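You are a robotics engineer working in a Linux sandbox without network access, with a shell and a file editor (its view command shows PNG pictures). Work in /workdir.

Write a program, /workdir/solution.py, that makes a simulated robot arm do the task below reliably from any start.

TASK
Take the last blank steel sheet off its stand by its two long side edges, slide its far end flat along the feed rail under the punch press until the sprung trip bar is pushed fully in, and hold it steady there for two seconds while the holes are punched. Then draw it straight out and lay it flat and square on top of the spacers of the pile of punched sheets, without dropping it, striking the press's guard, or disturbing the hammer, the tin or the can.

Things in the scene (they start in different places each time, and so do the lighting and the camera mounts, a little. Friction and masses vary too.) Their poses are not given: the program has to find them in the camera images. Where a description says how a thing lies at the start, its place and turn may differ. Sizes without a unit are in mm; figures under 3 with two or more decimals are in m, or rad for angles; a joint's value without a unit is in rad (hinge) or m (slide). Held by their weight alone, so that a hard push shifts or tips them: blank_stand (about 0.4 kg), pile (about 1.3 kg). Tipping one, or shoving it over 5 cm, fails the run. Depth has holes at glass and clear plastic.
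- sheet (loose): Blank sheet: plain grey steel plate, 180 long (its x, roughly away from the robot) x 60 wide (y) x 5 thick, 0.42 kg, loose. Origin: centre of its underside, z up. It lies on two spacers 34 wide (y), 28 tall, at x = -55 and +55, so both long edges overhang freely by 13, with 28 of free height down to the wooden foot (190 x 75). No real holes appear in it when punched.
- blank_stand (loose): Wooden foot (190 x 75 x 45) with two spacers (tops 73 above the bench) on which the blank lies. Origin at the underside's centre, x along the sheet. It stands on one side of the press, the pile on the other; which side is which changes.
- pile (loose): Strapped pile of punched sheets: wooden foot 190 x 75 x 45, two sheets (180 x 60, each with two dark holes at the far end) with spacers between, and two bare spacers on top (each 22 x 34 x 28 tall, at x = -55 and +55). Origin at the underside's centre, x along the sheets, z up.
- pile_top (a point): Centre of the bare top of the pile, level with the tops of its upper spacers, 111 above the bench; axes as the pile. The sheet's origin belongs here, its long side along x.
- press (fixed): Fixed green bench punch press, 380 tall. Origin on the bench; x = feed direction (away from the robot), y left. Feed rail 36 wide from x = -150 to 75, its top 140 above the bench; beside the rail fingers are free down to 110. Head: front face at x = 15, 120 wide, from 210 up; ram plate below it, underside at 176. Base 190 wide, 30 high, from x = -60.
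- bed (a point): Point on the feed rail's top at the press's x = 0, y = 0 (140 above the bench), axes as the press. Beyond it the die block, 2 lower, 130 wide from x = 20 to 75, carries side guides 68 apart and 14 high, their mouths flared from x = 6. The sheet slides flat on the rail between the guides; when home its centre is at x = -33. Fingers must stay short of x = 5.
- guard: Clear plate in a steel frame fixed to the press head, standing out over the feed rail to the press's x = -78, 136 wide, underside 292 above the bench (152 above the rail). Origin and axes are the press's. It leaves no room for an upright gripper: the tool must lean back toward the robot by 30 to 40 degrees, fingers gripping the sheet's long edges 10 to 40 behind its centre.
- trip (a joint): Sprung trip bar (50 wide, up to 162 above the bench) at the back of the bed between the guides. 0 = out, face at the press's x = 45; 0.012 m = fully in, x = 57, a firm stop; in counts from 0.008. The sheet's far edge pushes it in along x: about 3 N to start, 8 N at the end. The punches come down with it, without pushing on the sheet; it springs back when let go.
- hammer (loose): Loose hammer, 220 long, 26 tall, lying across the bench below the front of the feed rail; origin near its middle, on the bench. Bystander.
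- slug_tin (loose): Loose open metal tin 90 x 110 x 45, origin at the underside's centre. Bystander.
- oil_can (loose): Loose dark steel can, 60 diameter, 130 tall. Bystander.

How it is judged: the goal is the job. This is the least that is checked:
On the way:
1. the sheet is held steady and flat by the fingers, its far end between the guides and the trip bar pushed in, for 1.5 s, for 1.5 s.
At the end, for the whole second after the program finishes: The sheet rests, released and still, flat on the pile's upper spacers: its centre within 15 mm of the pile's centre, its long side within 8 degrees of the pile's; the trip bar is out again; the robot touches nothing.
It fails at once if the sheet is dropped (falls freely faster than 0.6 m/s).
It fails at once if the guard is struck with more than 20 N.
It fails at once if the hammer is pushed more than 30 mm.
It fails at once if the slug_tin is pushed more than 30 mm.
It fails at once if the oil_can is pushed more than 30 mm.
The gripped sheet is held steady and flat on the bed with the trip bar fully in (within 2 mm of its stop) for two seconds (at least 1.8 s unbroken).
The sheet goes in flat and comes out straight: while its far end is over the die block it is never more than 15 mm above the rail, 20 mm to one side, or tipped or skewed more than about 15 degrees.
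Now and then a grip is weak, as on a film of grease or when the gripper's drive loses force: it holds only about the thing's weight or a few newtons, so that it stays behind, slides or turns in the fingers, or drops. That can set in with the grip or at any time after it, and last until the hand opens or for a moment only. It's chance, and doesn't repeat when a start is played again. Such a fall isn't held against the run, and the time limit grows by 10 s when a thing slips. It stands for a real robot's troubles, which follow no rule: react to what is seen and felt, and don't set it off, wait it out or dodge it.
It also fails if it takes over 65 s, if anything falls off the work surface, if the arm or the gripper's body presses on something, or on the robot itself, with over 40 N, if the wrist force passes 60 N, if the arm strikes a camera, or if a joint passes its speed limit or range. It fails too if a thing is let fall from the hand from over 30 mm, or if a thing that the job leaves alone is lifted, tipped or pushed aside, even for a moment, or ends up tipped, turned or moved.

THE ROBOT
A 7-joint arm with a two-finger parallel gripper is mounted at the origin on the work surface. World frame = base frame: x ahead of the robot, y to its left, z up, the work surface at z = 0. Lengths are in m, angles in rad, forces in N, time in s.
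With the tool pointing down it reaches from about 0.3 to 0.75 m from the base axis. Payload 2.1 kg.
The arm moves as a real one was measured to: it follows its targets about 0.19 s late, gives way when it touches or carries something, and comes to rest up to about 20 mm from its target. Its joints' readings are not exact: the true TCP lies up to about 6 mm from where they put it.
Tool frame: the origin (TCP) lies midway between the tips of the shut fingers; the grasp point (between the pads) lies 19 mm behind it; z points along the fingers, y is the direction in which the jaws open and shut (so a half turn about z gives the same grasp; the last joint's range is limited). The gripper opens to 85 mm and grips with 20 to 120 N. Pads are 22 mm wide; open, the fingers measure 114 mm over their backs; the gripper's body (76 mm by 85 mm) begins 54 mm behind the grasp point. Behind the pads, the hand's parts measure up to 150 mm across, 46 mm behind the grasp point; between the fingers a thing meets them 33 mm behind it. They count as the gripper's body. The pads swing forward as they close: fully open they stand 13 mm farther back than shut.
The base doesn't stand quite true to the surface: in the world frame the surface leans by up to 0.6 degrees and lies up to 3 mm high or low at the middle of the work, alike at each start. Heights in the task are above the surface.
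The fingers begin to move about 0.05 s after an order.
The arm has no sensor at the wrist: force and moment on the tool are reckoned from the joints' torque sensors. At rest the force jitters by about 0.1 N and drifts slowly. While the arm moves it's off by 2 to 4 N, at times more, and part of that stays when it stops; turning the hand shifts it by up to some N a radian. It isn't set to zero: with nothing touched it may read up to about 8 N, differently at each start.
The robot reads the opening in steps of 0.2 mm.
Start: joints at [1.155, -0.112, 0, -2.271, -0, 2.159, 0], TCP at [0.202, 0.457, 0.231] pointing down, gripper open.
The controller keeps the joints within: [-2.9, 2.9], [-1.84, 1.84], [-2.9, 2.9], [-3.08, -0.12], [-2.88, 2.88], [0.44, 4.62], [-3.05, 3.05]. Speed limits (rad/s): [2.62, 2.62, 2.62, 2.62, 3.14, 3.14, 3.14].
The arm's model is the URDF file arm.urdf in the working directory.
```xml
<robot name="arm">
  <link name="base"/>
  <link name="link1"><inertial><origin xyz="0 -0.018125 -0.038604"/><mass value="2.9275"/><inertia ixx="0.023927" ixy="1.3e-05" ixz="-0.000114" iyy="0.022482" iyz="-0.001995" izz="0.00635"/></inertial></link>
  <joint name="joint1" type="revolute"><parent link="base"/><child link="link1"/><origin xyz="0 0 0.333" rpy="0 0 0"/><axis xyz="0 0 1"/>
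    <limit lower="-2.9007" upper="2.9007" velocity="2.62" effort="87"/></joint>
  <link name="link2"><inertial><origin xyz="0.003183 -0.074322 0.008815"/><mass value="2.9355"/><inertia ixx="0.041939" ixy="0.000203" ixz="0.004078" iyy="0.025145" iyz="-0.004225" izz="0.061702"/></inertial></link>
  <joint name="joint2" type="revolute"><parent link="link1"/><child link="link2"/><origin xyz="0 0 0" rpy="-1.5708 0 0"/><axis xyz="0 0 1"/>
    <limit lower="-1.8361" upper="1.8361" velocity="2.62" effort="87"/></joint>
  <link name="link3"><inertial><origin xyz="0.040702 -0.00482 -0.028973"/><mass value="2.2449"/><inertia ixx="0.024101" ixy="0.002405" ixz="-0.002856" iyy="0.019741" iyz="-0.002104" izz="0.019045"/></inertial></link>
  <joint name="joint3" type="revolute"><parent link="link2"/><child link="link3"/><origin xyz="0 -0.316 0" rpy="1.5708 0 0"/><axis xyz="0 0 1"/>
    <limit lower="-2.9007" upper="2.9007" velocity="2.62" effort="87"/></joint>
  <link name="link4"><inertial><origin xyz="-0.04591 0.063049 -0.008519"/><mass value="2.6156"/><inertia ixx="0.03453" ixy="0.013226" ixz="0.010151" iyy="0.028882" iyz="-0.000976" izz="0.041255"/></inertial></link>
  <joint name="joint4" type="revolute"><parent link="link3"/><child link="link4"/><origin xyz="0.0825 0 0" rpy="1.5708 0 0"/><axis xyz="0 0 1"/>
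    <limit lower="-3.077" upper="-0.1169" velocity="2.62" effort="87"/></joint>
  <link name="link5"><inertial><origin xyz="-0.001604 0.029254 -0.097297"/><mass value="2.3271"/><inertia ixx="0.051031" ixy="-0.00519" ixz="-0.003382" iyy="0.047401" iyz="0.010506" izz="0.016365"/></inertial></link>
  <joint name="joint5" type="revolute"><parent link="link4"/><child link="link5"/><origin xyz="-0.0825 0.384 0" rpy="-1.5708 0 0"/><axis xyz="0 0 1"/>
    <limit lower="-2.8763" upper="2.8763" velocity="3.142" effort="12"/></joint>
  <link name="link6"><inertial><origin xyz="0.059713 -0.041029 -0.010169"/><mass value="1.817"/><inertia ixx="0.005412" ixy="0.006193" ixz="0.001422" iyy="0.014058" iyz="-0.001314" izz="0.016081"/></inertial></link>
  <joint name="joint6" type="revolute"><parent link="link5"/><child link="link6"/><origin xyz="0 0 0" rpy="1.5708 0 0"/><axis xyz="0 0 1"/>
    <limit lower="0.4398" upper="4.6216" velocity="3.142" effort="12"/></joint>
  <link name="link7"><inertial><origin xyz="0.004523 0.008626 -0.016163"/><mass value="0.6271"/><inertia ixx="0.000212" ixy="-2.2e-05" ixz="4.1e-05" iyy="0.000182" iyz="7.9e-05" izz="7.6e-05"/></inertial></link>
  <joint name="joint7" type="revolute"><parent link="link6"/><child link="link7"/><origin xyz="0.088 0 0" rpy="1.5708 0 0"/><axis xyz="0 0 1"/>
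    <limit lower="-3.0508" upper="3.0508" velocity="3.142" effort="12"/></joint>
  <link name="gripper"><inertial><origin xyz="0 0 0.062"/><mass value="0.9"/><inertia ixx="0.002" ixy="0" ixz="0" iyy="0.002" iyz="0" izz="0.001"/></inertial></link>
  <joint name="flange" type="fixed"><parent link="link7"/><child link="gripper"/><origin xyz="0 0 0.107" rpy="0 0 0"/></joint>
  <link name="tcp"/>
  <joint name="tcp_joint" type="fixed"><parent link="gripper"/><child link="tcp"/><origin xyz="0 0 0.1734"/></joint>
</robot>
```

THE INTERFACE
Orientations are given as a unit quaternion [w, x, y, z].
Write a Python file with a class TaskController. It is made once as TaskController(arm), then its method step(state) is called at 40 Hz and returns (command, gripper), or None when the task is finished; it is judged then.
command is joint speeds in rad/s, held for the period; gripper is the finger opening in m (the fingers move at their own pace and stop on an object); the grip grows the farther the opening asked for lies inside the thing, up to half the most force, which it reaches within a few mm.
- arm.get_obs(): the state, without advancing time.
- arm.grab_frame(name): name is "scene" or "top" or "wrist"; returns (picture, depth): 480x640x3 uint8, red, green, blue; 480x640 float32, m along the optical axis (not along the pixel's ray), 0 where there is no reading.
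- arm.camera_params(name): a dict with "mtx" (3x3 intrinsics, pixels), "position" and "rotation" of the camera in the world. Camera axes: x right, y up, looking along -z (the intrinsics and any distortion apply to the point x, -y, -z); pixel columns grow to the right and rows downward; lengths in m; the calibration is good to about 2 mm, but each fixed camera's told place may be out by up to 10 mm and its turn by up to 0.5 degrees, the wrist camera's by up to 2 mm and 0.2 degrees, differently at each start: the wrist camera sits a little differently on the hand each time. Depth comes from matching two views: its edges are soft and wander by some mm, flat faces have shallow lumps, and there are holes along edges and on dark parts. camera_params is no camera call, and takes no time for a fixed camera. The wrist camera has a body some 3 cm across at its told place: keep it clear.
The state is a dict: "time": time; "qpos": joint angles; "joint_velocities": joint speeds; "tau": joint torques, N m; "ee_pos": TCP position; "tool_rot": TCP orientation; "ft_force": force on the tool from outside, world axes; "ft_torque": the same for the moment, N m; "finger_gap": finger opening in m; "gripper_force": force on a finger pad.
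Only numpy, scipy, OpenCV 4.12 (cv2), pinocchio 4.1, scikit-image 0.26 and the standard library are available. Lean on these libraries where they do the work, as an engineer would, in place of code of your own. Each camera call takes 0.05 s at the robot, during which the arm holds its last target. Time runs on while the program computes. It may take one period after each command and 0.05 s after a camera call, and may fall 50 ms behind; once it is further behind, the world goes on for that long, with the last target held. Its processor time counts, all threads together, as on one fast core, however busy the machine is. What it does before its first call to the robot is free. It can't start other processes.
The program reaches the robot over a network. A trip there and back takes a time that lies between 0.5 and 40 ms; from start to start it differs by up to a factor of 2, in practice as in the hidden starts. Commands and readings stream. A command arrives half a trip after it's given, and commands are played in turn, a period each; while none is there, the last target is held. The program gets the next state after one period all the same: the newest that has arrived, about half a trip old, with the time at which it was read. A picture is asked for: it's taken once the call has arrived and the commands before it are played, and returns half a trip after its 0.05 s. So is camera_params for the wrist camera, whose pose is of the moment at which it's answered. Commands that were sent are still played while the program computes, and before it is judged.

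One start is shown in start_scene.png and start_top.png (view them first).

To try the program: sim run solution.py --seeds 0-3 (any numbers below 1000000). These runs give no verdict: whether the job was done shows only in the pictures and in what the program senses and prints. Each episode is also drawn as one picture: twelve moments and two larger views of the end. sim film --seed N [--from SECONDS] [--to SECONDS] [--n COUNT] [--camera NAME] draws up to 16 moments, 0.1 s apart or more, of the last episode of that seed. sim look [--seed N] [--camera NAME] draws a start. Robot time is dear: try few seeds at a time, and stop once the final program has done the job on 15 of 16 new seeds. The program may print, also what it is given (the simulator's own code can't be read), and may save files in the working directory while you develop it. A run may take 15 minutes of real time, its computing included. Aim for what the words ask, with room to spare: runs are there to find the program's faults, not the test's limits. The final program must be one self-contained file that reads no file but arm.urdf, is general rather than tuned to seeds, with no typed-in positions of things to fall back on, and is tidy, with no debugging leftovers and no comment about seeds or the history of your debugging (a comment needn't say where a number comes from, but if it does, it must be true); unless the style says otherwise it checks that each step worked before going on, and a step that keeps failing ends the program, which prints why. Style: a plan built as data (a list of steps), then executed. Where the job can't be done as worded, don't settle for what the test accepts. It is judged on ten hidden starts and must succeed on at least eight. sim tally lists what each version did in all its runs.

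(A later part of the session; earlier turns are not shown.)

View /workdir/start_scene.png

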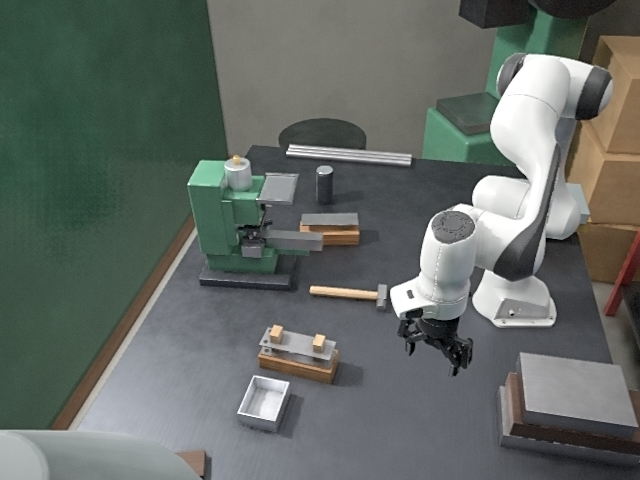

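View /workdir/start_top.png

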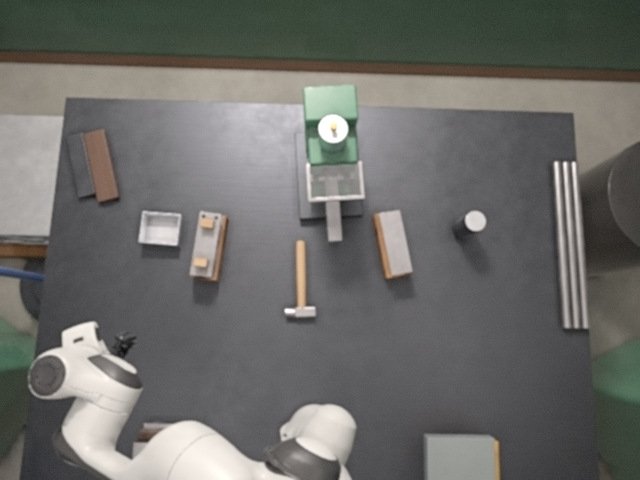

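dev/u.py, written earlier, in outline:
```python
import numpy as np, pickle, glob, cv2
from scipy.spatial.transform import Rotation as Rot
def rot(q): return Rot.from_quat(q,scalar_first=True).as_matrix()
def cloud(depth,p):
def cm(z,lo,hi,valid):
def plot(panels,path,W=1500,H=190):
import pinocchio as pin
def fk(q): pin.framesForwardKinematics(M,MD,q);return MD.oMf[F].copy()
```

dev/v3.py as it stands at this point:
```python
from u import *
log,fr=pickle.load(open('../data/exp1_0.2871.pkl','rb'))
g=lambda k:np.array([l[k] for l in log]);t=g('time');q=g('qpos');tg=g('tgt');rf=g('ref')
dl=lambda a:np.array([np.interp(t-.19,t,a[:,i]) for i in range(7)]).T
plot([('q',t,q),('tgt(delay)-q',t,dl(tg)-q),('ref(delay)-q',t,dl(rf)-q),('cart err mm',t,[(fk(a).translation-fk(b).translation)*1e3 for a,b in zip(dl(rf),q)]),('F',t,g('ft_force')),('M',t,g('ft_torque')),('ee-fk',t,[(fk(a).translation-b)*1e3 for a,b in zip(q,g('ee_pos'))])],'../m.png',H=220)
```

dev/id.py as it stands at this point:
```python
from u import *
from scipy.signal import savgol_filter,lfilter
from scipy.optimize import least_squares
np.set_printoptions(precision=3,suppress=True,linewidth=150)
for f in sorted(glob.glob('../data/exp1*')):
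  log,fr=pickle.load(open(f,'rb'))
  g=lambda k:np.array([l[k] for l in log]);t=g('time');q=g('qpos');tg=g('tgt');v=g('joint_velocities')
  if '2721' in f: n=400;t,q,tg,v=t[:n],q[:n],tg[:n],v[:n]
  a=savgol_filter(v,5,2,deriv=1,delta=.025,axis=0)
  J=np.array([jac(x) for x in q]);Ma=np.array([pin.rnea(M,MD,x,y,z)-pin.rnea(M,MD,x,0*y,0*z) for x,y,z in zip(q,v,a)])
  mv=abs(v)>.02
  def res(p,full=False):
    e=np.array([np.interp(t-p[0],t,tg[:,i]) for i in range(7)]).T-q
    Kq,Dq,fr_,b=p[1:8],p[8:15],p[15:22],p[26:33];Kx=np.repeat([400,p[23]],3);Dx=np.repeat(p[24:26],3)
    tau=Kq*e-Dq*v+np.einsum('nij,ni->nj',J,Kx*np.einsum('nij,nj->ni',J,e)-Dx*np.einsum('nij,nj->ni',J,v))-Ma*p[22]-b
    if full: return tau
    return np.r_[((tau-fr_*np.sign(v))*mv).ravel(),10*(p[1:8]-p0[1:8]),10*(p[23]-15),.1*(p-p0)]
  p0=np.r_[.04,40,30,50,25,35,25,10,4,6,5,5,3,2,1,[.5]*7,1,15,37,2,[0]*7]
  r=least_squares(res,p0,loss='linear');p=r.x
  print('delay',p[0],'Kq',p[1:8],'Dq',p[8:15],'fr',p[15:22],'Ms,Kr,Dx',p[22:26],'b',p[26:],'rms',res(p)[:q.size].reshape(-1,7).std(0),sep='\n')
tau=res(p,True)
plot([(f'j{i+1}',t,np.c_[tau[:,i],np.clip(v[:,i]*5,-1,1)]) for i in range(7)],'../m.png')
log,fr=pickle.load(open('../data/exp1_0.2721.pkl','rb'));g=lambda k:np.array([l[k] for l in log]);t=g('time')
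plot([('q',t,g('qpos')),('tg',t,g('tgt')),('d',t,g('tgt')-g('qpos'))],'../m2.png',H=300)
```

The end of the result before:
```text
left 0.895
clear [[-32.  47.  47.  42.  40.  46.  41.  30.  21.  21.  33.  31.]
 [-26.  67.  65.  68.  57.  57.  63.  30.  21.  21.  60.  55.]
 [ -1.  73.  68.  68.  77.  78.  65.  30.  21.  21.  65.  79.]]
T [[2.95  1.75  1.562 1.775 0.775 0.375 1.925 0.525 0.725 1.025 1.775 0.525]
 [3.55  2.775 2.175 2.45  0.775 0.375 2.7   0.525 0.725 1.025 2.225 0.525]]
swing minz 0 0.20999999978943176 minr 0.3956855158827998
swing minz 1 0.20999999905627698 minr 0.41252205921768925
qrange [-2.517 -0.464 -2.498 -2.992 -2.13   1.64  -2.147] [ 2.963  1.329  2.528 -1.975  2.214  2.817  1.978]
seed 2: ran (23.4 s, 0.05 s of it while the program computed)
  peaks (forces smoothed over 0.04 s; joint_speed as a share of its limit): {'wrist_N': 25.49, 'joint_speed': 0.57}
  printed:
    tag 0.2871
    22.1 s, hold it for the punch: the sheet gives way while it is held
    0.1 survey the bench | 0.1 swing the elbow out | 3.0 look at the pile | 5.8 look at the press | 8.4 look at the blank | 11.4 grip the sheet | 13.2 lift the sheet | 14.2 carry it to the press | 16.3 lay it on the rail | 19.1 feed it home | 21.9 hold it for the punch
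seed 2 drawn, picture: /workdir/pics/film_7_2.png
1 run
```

```bash
cd /workdir; cat > dev/pl.py <<'E'
from u import *
import sys
d=pickle.load(open(f'/workdir/data/run_{sys.argv[1]}.pkl','rb'));log=d['log']
t0,t1=(float(sys.argv[2]),float(sys.argv[3])) if len(sys.argv)>2 else (0,99)
log=[l for l in log if t0<=l['time']<=t1]
g=lambda k:np.array([l[k] for l in log]);t=g('time');B=pin.SE3(d['places']['bed'])
S=[B.inverse()*fk(l['qpos'])*pin.SE3(l['held']) if l['held'] is not None else None for l in log]
sp=np.array([s.translation*1e3 if s is not None else [np.nan]*3 for s in S]);sr=np.array([np.degrees(pin.rpy.matrixToRpy(s.rotation)) if s is not None else [np.nan]*3 for s in S])
plot([('err mm',t,g('err')[:,:3]*1e3),('err deg',t,np.degrees(g('err')[:,3:])),('F',t,g('ft_force')),('W',t,g('W')[:,:3]),('sheet x',t,sp[:,0]),('sheet y z',t,np.clip(sp[:,1:],-6,6)),('sheet rpy',t,np.clip(sr,-4,4)),('gap,force',t,np.c_[g('finger_gap')*1e3,g('gripper_force')]),('qd',t,g('joint_velocities'))],'/workdir/m.png',H=170)
ims=[]
for n,st,(im,D),ev in d['fr']:
    if n=='wrist' and t0<=st['time']<=t1:
        a=np.hstack([im[...,::-1],cm(D,.05,.4,D>0)]);cv2.putText(a,'%.1f %s'%(st['time'],ev),(10,30),0,1,(255,255,255),2);ims.append(cv2.resize(a,None,fx=.6,fy=.6))
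if ims:
    while len(ims)%2:ims.append(ims[0]*0)
    cv2.imwrite('/workdir/m2.png',np.vstack([np.hstack(ims[i:i+2]) for i in range(0,len(ims),2)]))
E
cd dev; python3 pl.py 0.2871
```

View /workdir/m.png

View /workdir/m2.png

View /workdir/pics/film_7_2.png

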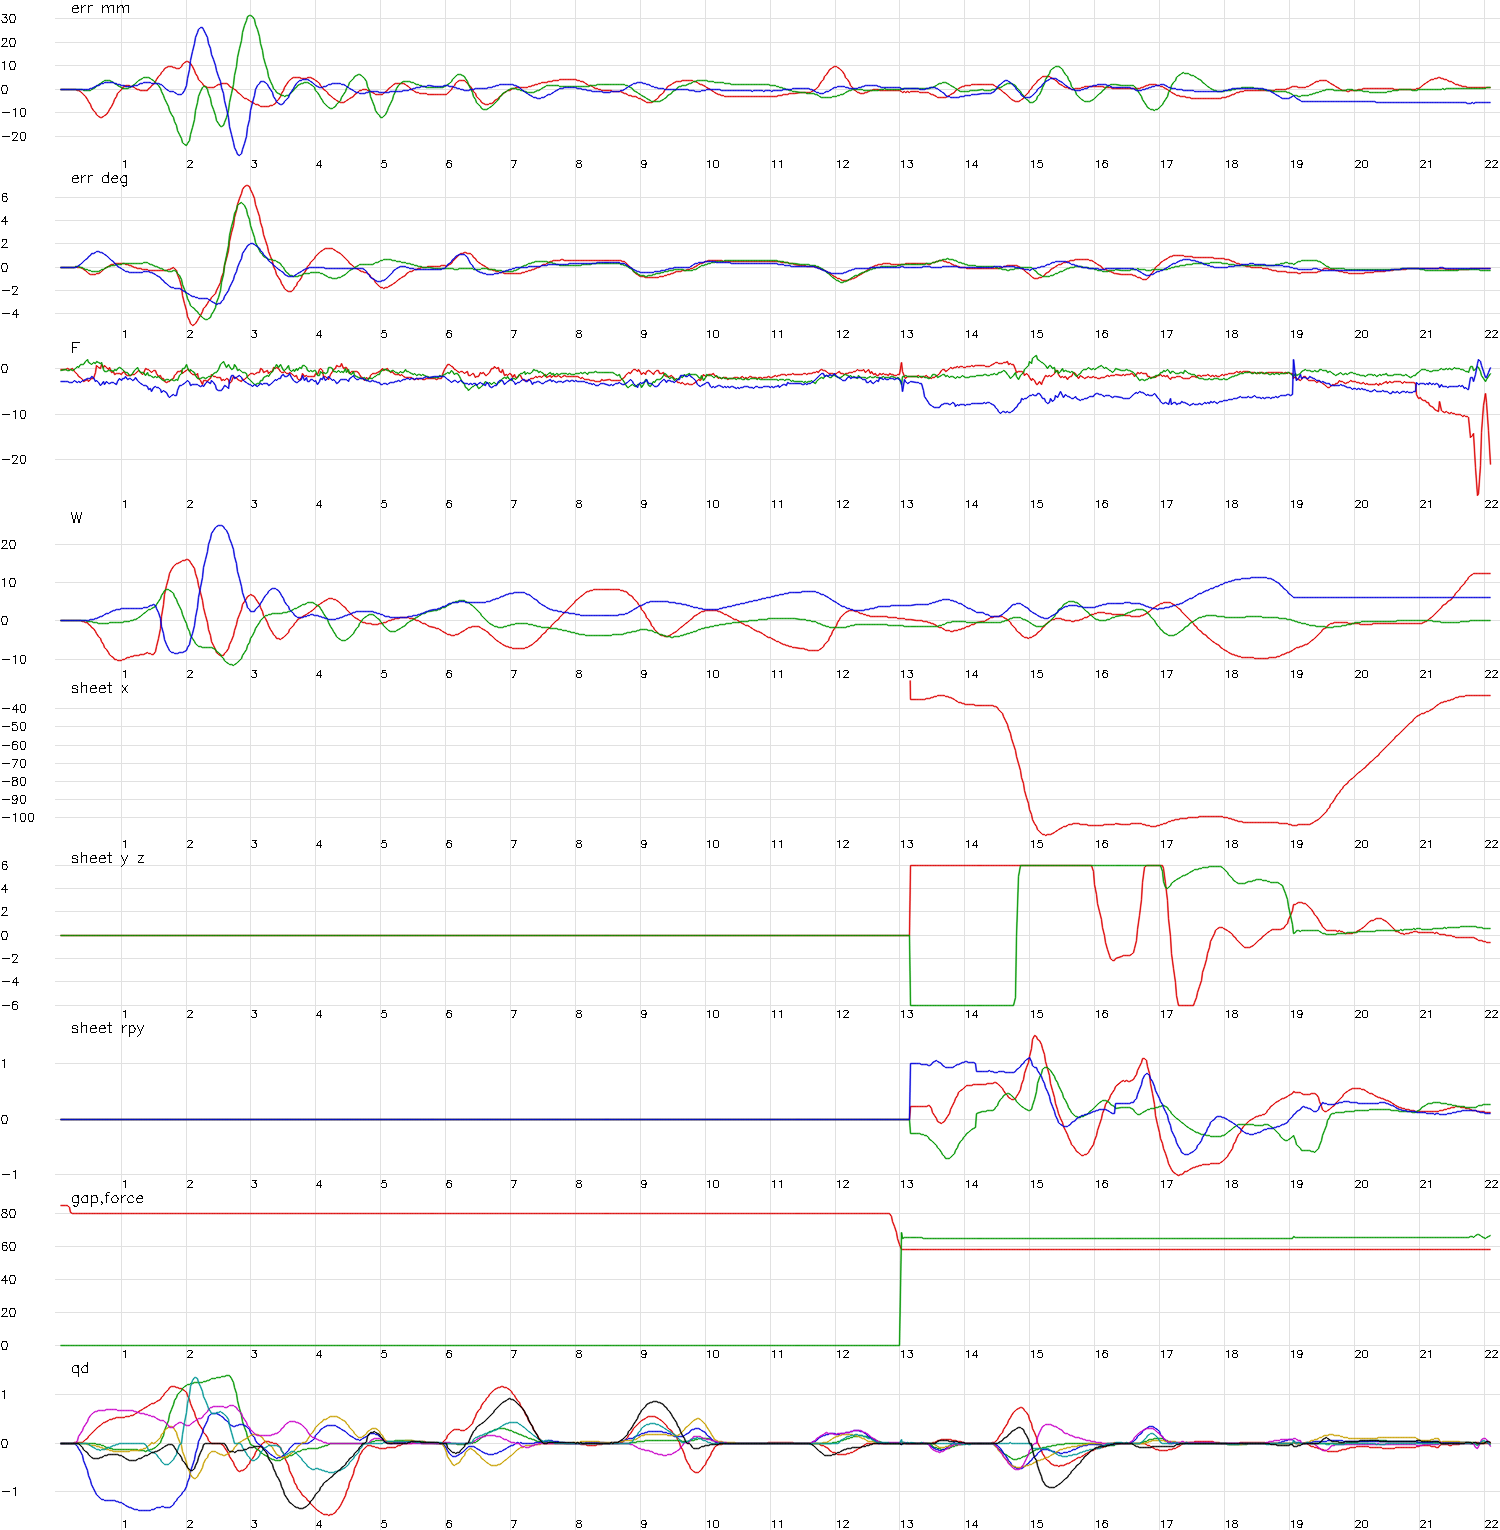

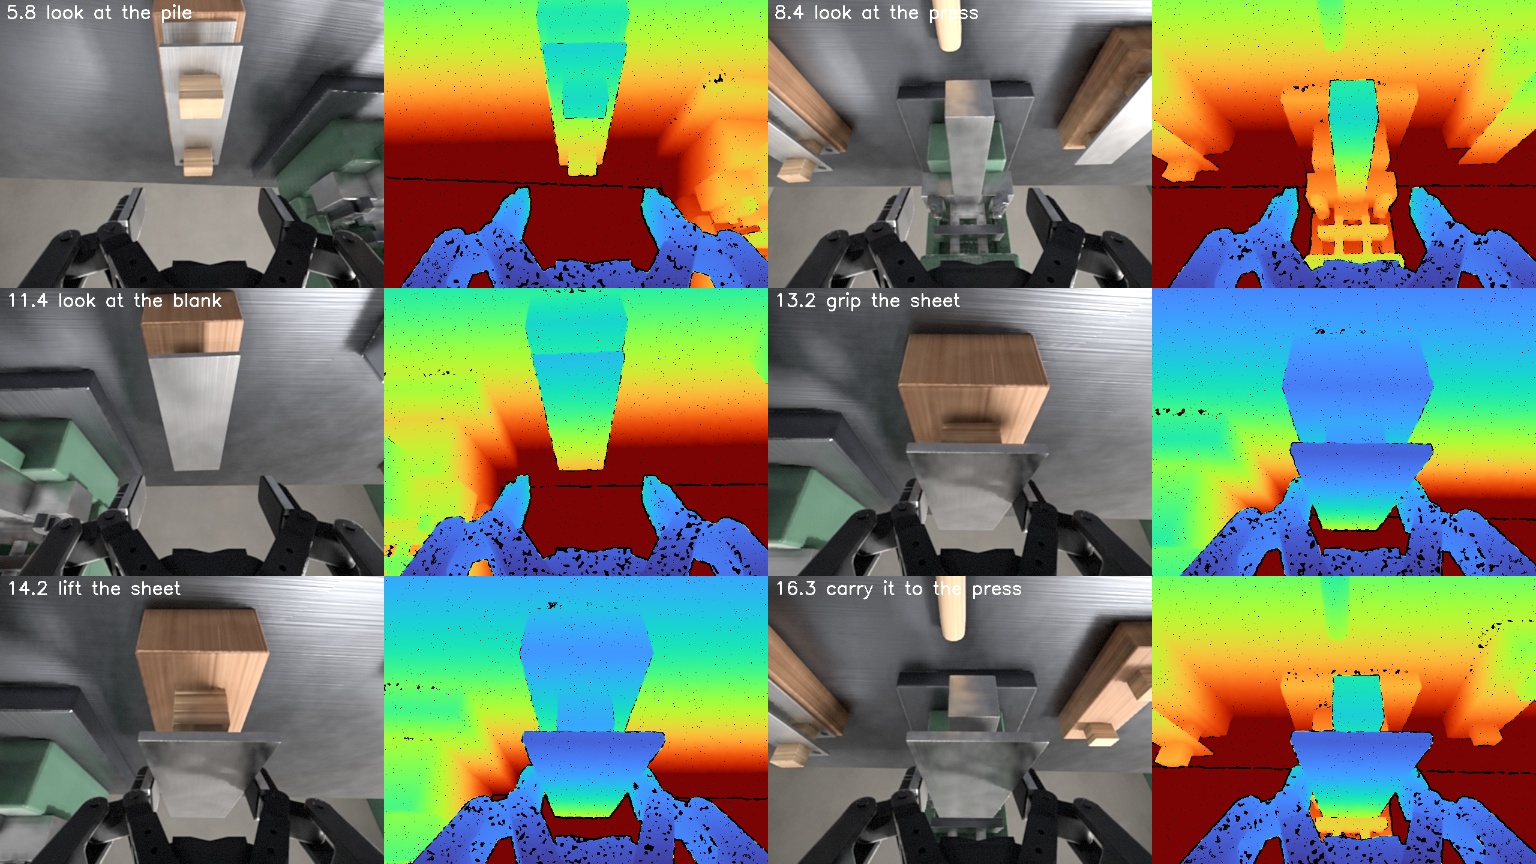

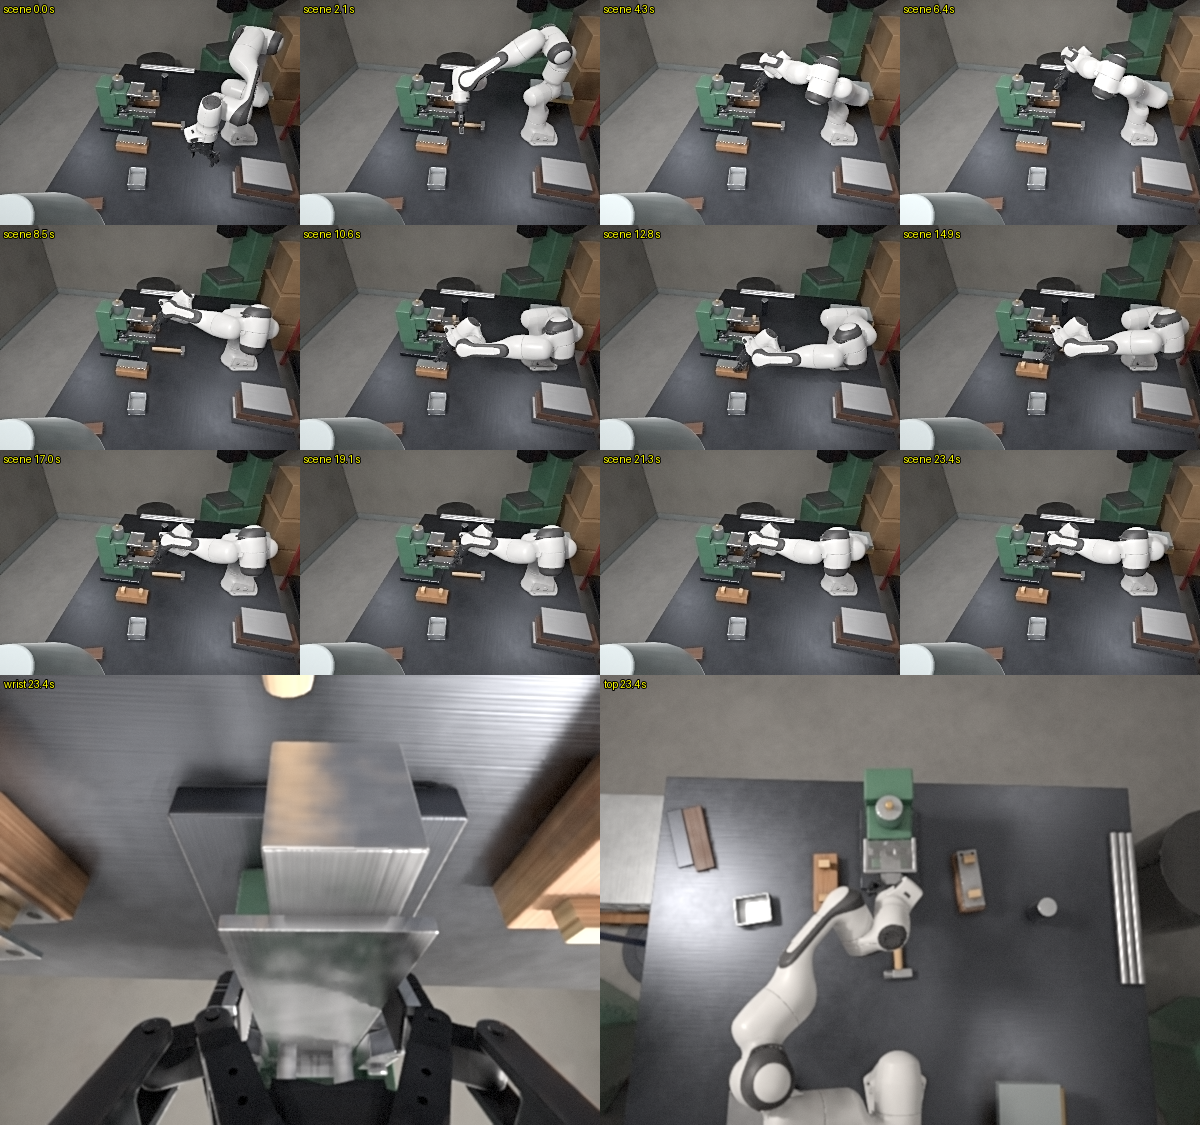

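```bash
cd /workdir/dev; python3 pl.py 0.2871 18 23; cp ../m.png ../m1.png; cat > id2.py <<'E'
from u import *
from scipy.signal import savgol_filter,lfilter
from scipy.optimize import least_squares
np.set_printoptions(precision=3,suppress=True,linewidth=150)
D=[]
for f,T in (('../data/run_0.2871.pkl',12.8),('../data/exp1_0.2871.pkl',99)):
  log=pickle.load(open(f,'rb'));log=log['log'] if 'run' in f else log[0];log=[l for l in log if l['time']<T]
  g=lambda k:np.array([l[k] for l in log]);t=g('time');q=g('qpos');tg=g('tgt');v=g('joint_velocities')
  a=savgol_filter(v,5,2,deriv=1,delta=.025,axis=0)
  J=np.array([jac(x) for x in q]);G=np.array([pin.rnea(M,MD,x,0*x,0*x).copy() for x in q]);Ma=np.array([pin.rnea(M,MD,x,y,z).copy() for x,y,z in zip(q,v,a)])-G
  tf=np.arange(t[0],t[-1],.005);tgf=np.array([np.interp(tf,t,tg[:,i]) for i in range(7)]).T
  D.append((t,q,tf,tgf,v,a,J,G,Ma,abs(v)>.03))
names=dict(delay=[.06],lag=[.05],Kq=[40,30,50,25,35,25,10],Dq=[4,6,5,5,3,2,1],f=[.5]*7,fl=[0]*7,b=[0]*7,gs=[0],Kx=[400,15],Dx=[37,2],Ms=[1],arm=[.1]*7)
p0=np.concatenate(list(names.values())).astype(float);ix=np.cumsum([0]+[len(v) for v in names.values()])
un=lambda p:{k:p[ix[i]:ix[i+1]] for i,k in enumerate(names)}
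def res(p,full=False):
  P=un(p);R=[];TT=[]
  for t,q,tf,tgf,v,a,J,G,Ma,mv in D:
    al=np.exp(-.005/max(P['lag'][0],1e-3));x=lfilter([1-al],[1,-al],tgf-tgf[0],axis=0)+tgf[0]
    e=np.array([np.interp(t-P['delay'][0],tf,x[:,i]) for i in range(7)]).T-q
    tau=P['Kq']*e-P['Dq']*v+np.einsum('nij,ni->nj',J,np.repeat(P['Kx'],3)*np.einsum('nij,nj->ni',J,e)-np.repeat(P['Dx'],3)*np.einsum('nij,nj->ni',J,v))-Ma*P['Ms']-P['arm']*a-P['b']-P['gs']*G
    TT.append(tau);R.append(((tau-(P['f']+P['fl']*abs(G))*np.sign(v))*mv).ravel())
  if full: return TT,R
  return np.r_[np.concatenate(R),10*(P['Kq']-names['Kq']),.2*(P['Kx'][0]-400),10*(P['Kx'][1]-15),.05*(p-p0)/(abs(p0)+.3),30*(P['Ms']-1)]
r=least_squares(res,p0,x_scale=abs(p0)+.01);[print(k,v) for k,v in un(r.x).items()]
TT,R=res(r.x,True);print([x.reshape(-1,7).std(0) for x in R]);t,v,G=D[0][0],D[0][4],D[0][7]
plot([(f'j{i+1}',t,np.c_[TT[0][:,i],np.clip(v[:,i]*5,-1,1),G[:,i]/20]) for i in range(7)],'../m.png')
E
python3 id2.py
```

View /workdir/m.png

View /workdir/m1.png

```text
delay [0.029]
lag [0.141]
Kq [39.988 29.896 50.009 25.002 35.004 25.019 10.004]
Dq [1.216 7.002 0.033 3.341 0.63  0.637 0.201]
f [0.62  0.946 0.49  0.607 0.708 1.044 0.893]
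fl [ -0.     -0.031   0.011   0.006  -0.256  -0.118 -15.029]
b [ 0.064  0.258 -1.022 -0.169 -0.111  0.012 -0.062]
gs [0.02]
Kx [264.44   14.697]
Dx [6.758 2.388]
Ms [0.765]
arm [ 0.633  0.148 -0.263  0.161  0.126  0.039  0.063]
[array([1.091, 0.706, 0.854, 0.649, 0.362, 0.541, 0.209]), array([0.284, 0.533, 0.   , 0.211, 0.174, 0.242, 0.115])]
```

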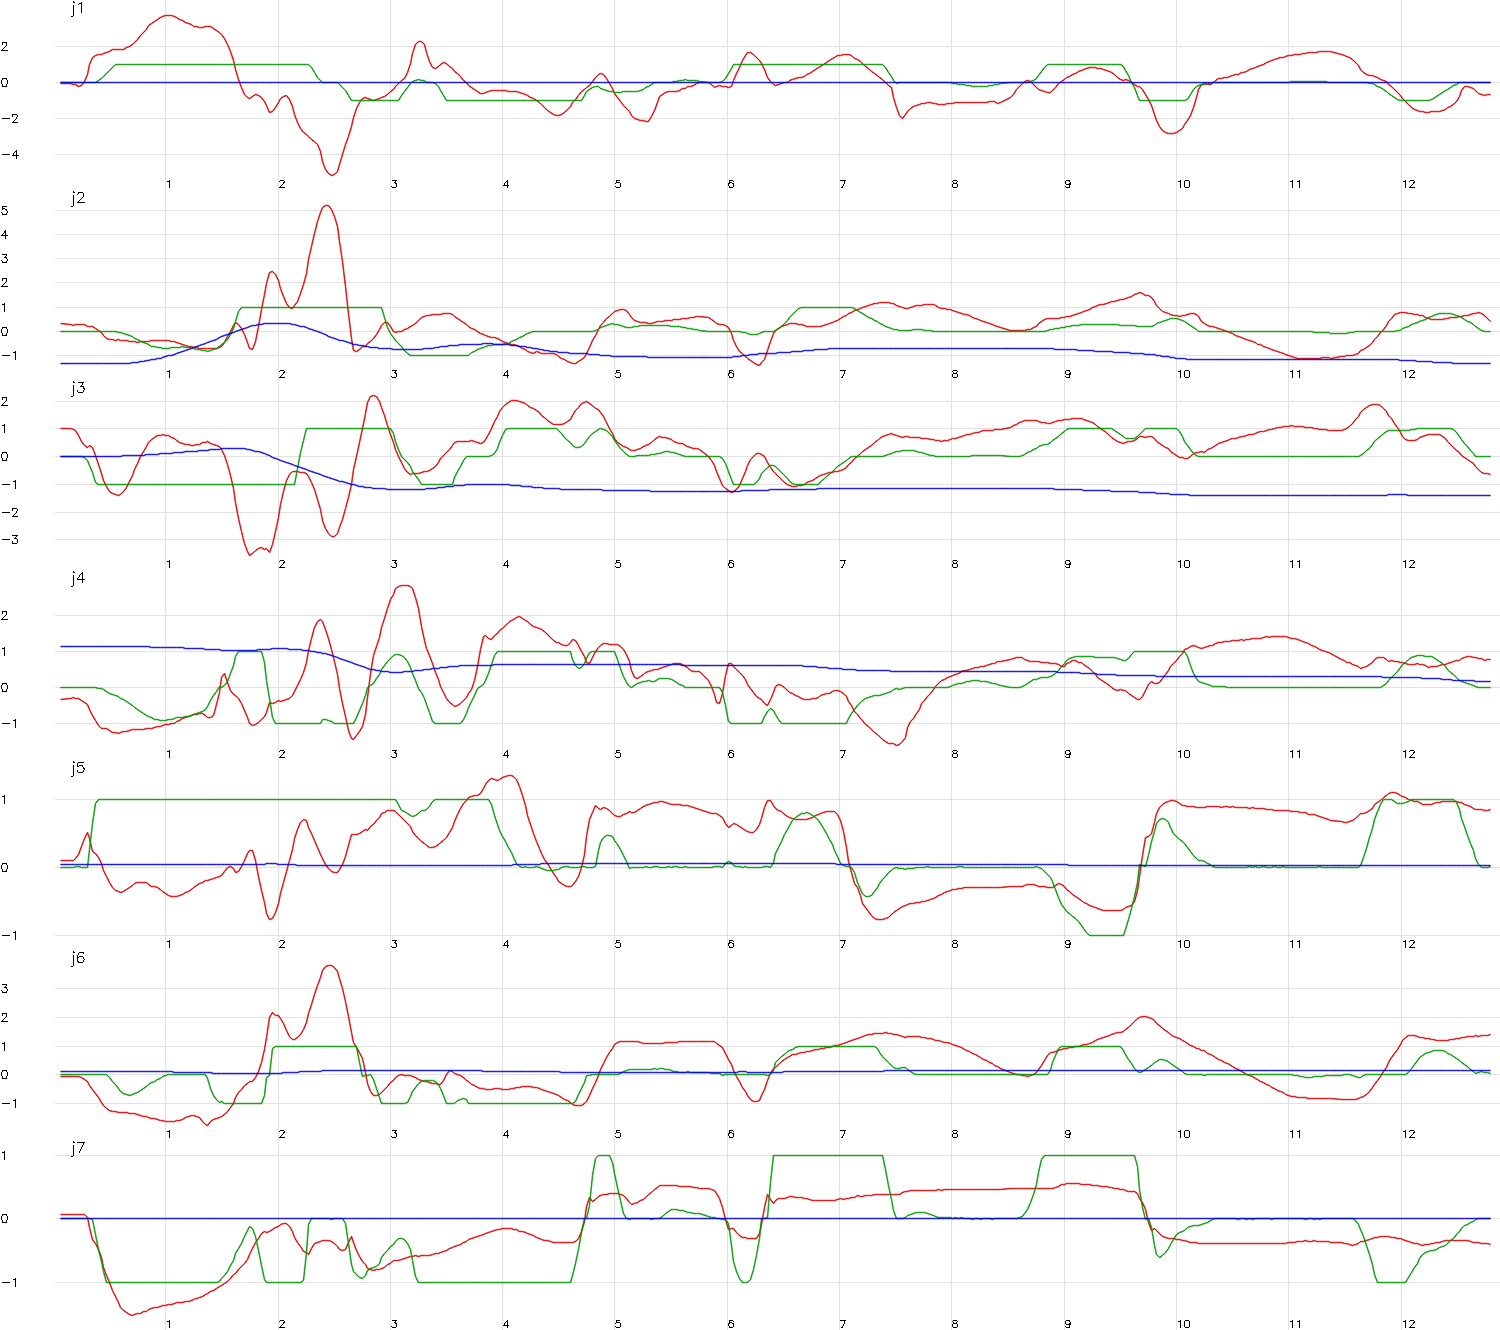

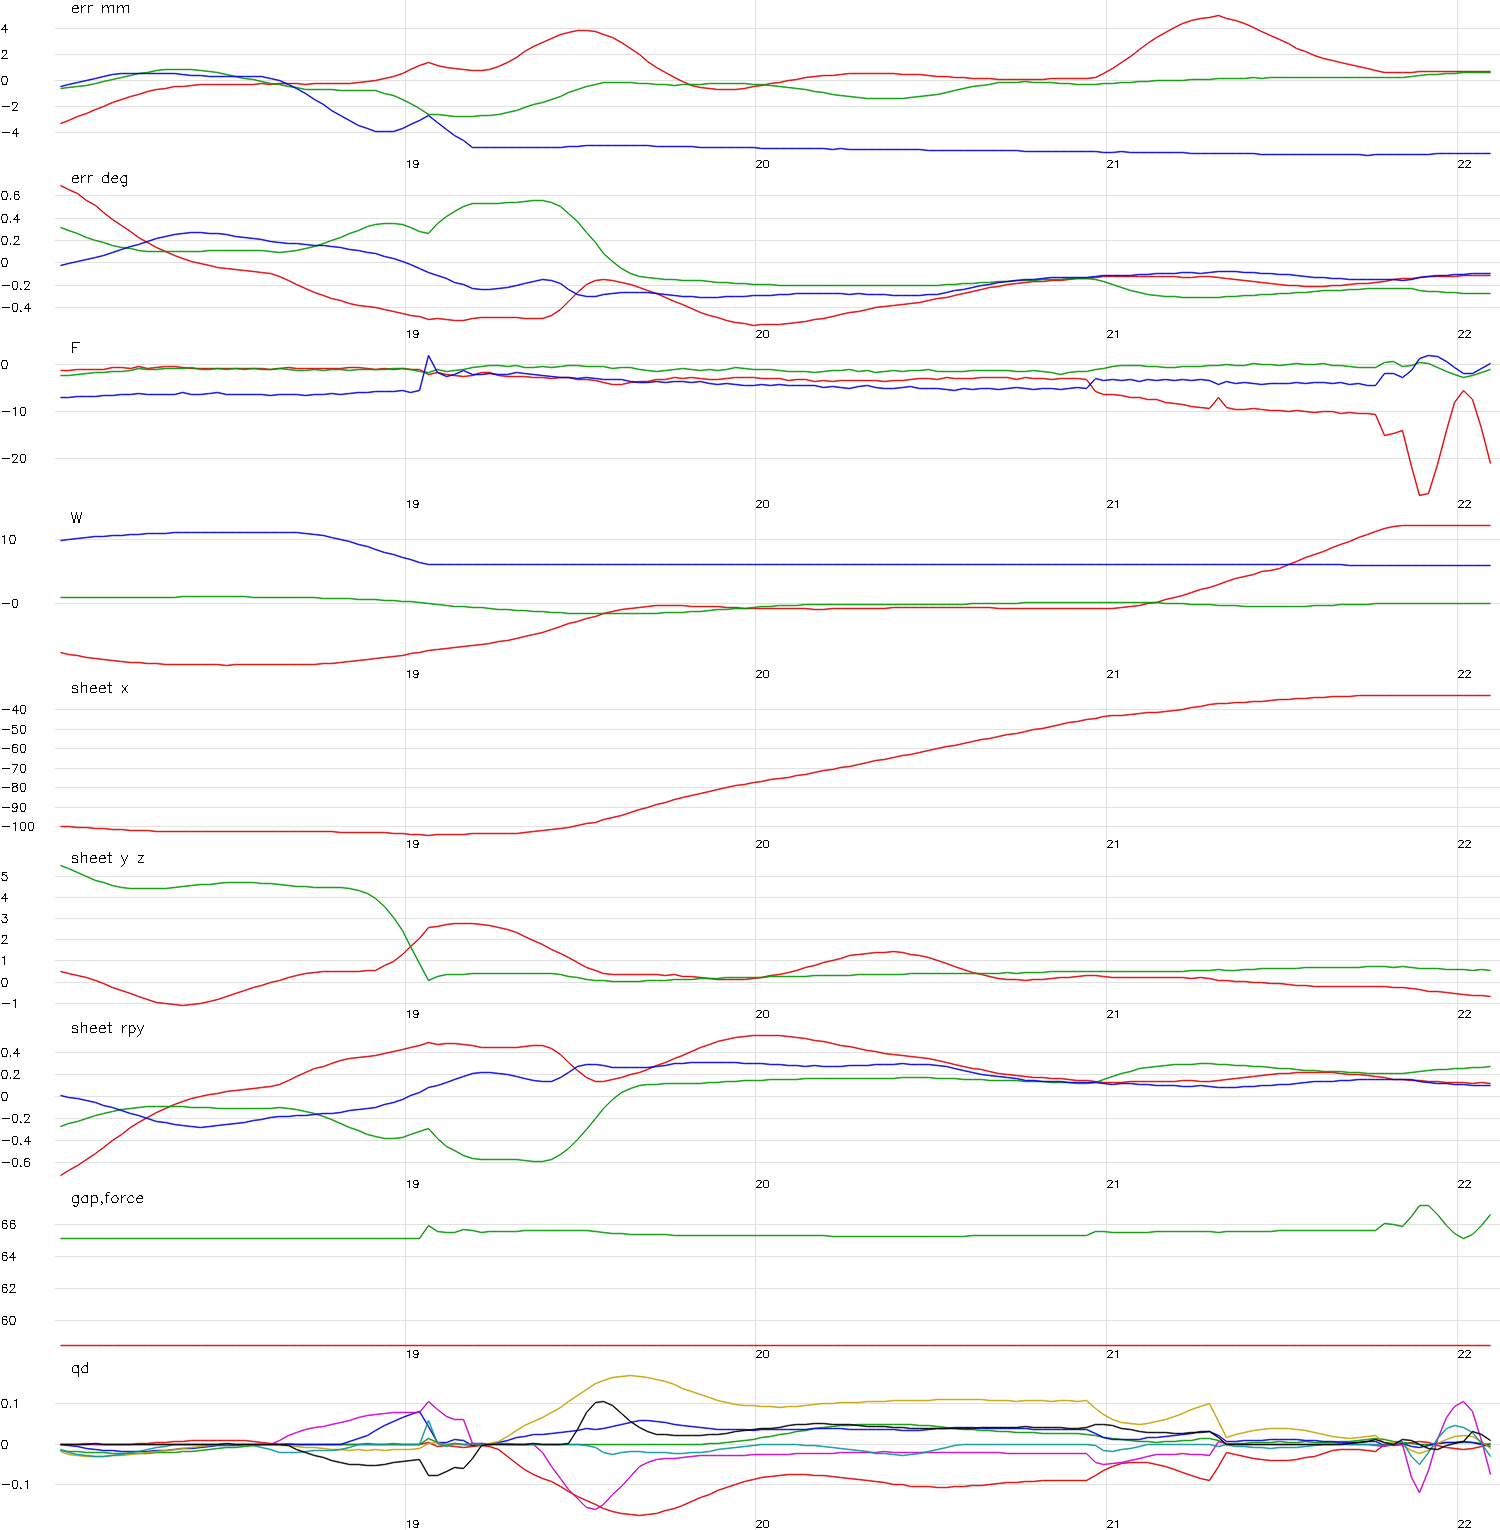

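```bash
cd /workdir/dev; python3 - <<'E'
s=open('id2.py').read()
s=s.replace("Ms=[1],","Ms=[1],off=[.1],")
s=s.replace("D.append((t,q,tf,tgf,v,a,J,","Z=np.array([fk(x).rotation[:,2] for x in q]);J2=J*0;J2[:,:3]=np.cross(J[:,3:],-Z[:,:,None],axis=1);D.append((t,q,tf,tgf,v,a,(J,J2),")
s=s.replace("    al=np.exp","    J=J[0]+P['off'][0]*J[1];al=np.exp")
s=s.replace("10*(P['Kq']-names['Kq'])","1*(P['Kq']-names['Kq'])").replace(".2*(P['Kx'][0]-400),10*",".01*(P['Kx'][0]-400),.2*")
open('id2.py','w').write(s)
E
python3 id2.py
```

View /workdir/m.png

```text
delay [0.016]
lag [0.129]
Kq [39.505 23.286 49.967 24.155 33.956 23.785  9.518]
Dq [2.756 5.46  3.458 2.985 1.685 0.942 0.495]
f [ 0.473  0.353 -0.294  0.181  0.646  0.503  0.318]
fl [ 0.    -0.005  0.037  0.022  0.002  0.014 -1.076]
b [ 0.069  0.236 -0.355 -0.155  0.005 -0.083  0.008]
gs [0.021]
Kx [168.818   2.928]
Dx [7.84  0.615]
Ms [0.664]
off [0.147]
arm [0.198 0.034 0.194 0.118 0.16  0.097 0.07 ]
[array([0.304, 0.455, 0.214, 0.433, 0.25 , 0.196, 0.084]), array([0.108, 0.263, 0.   , 0.158, 0.083, 0.08 , 0.039])]
```

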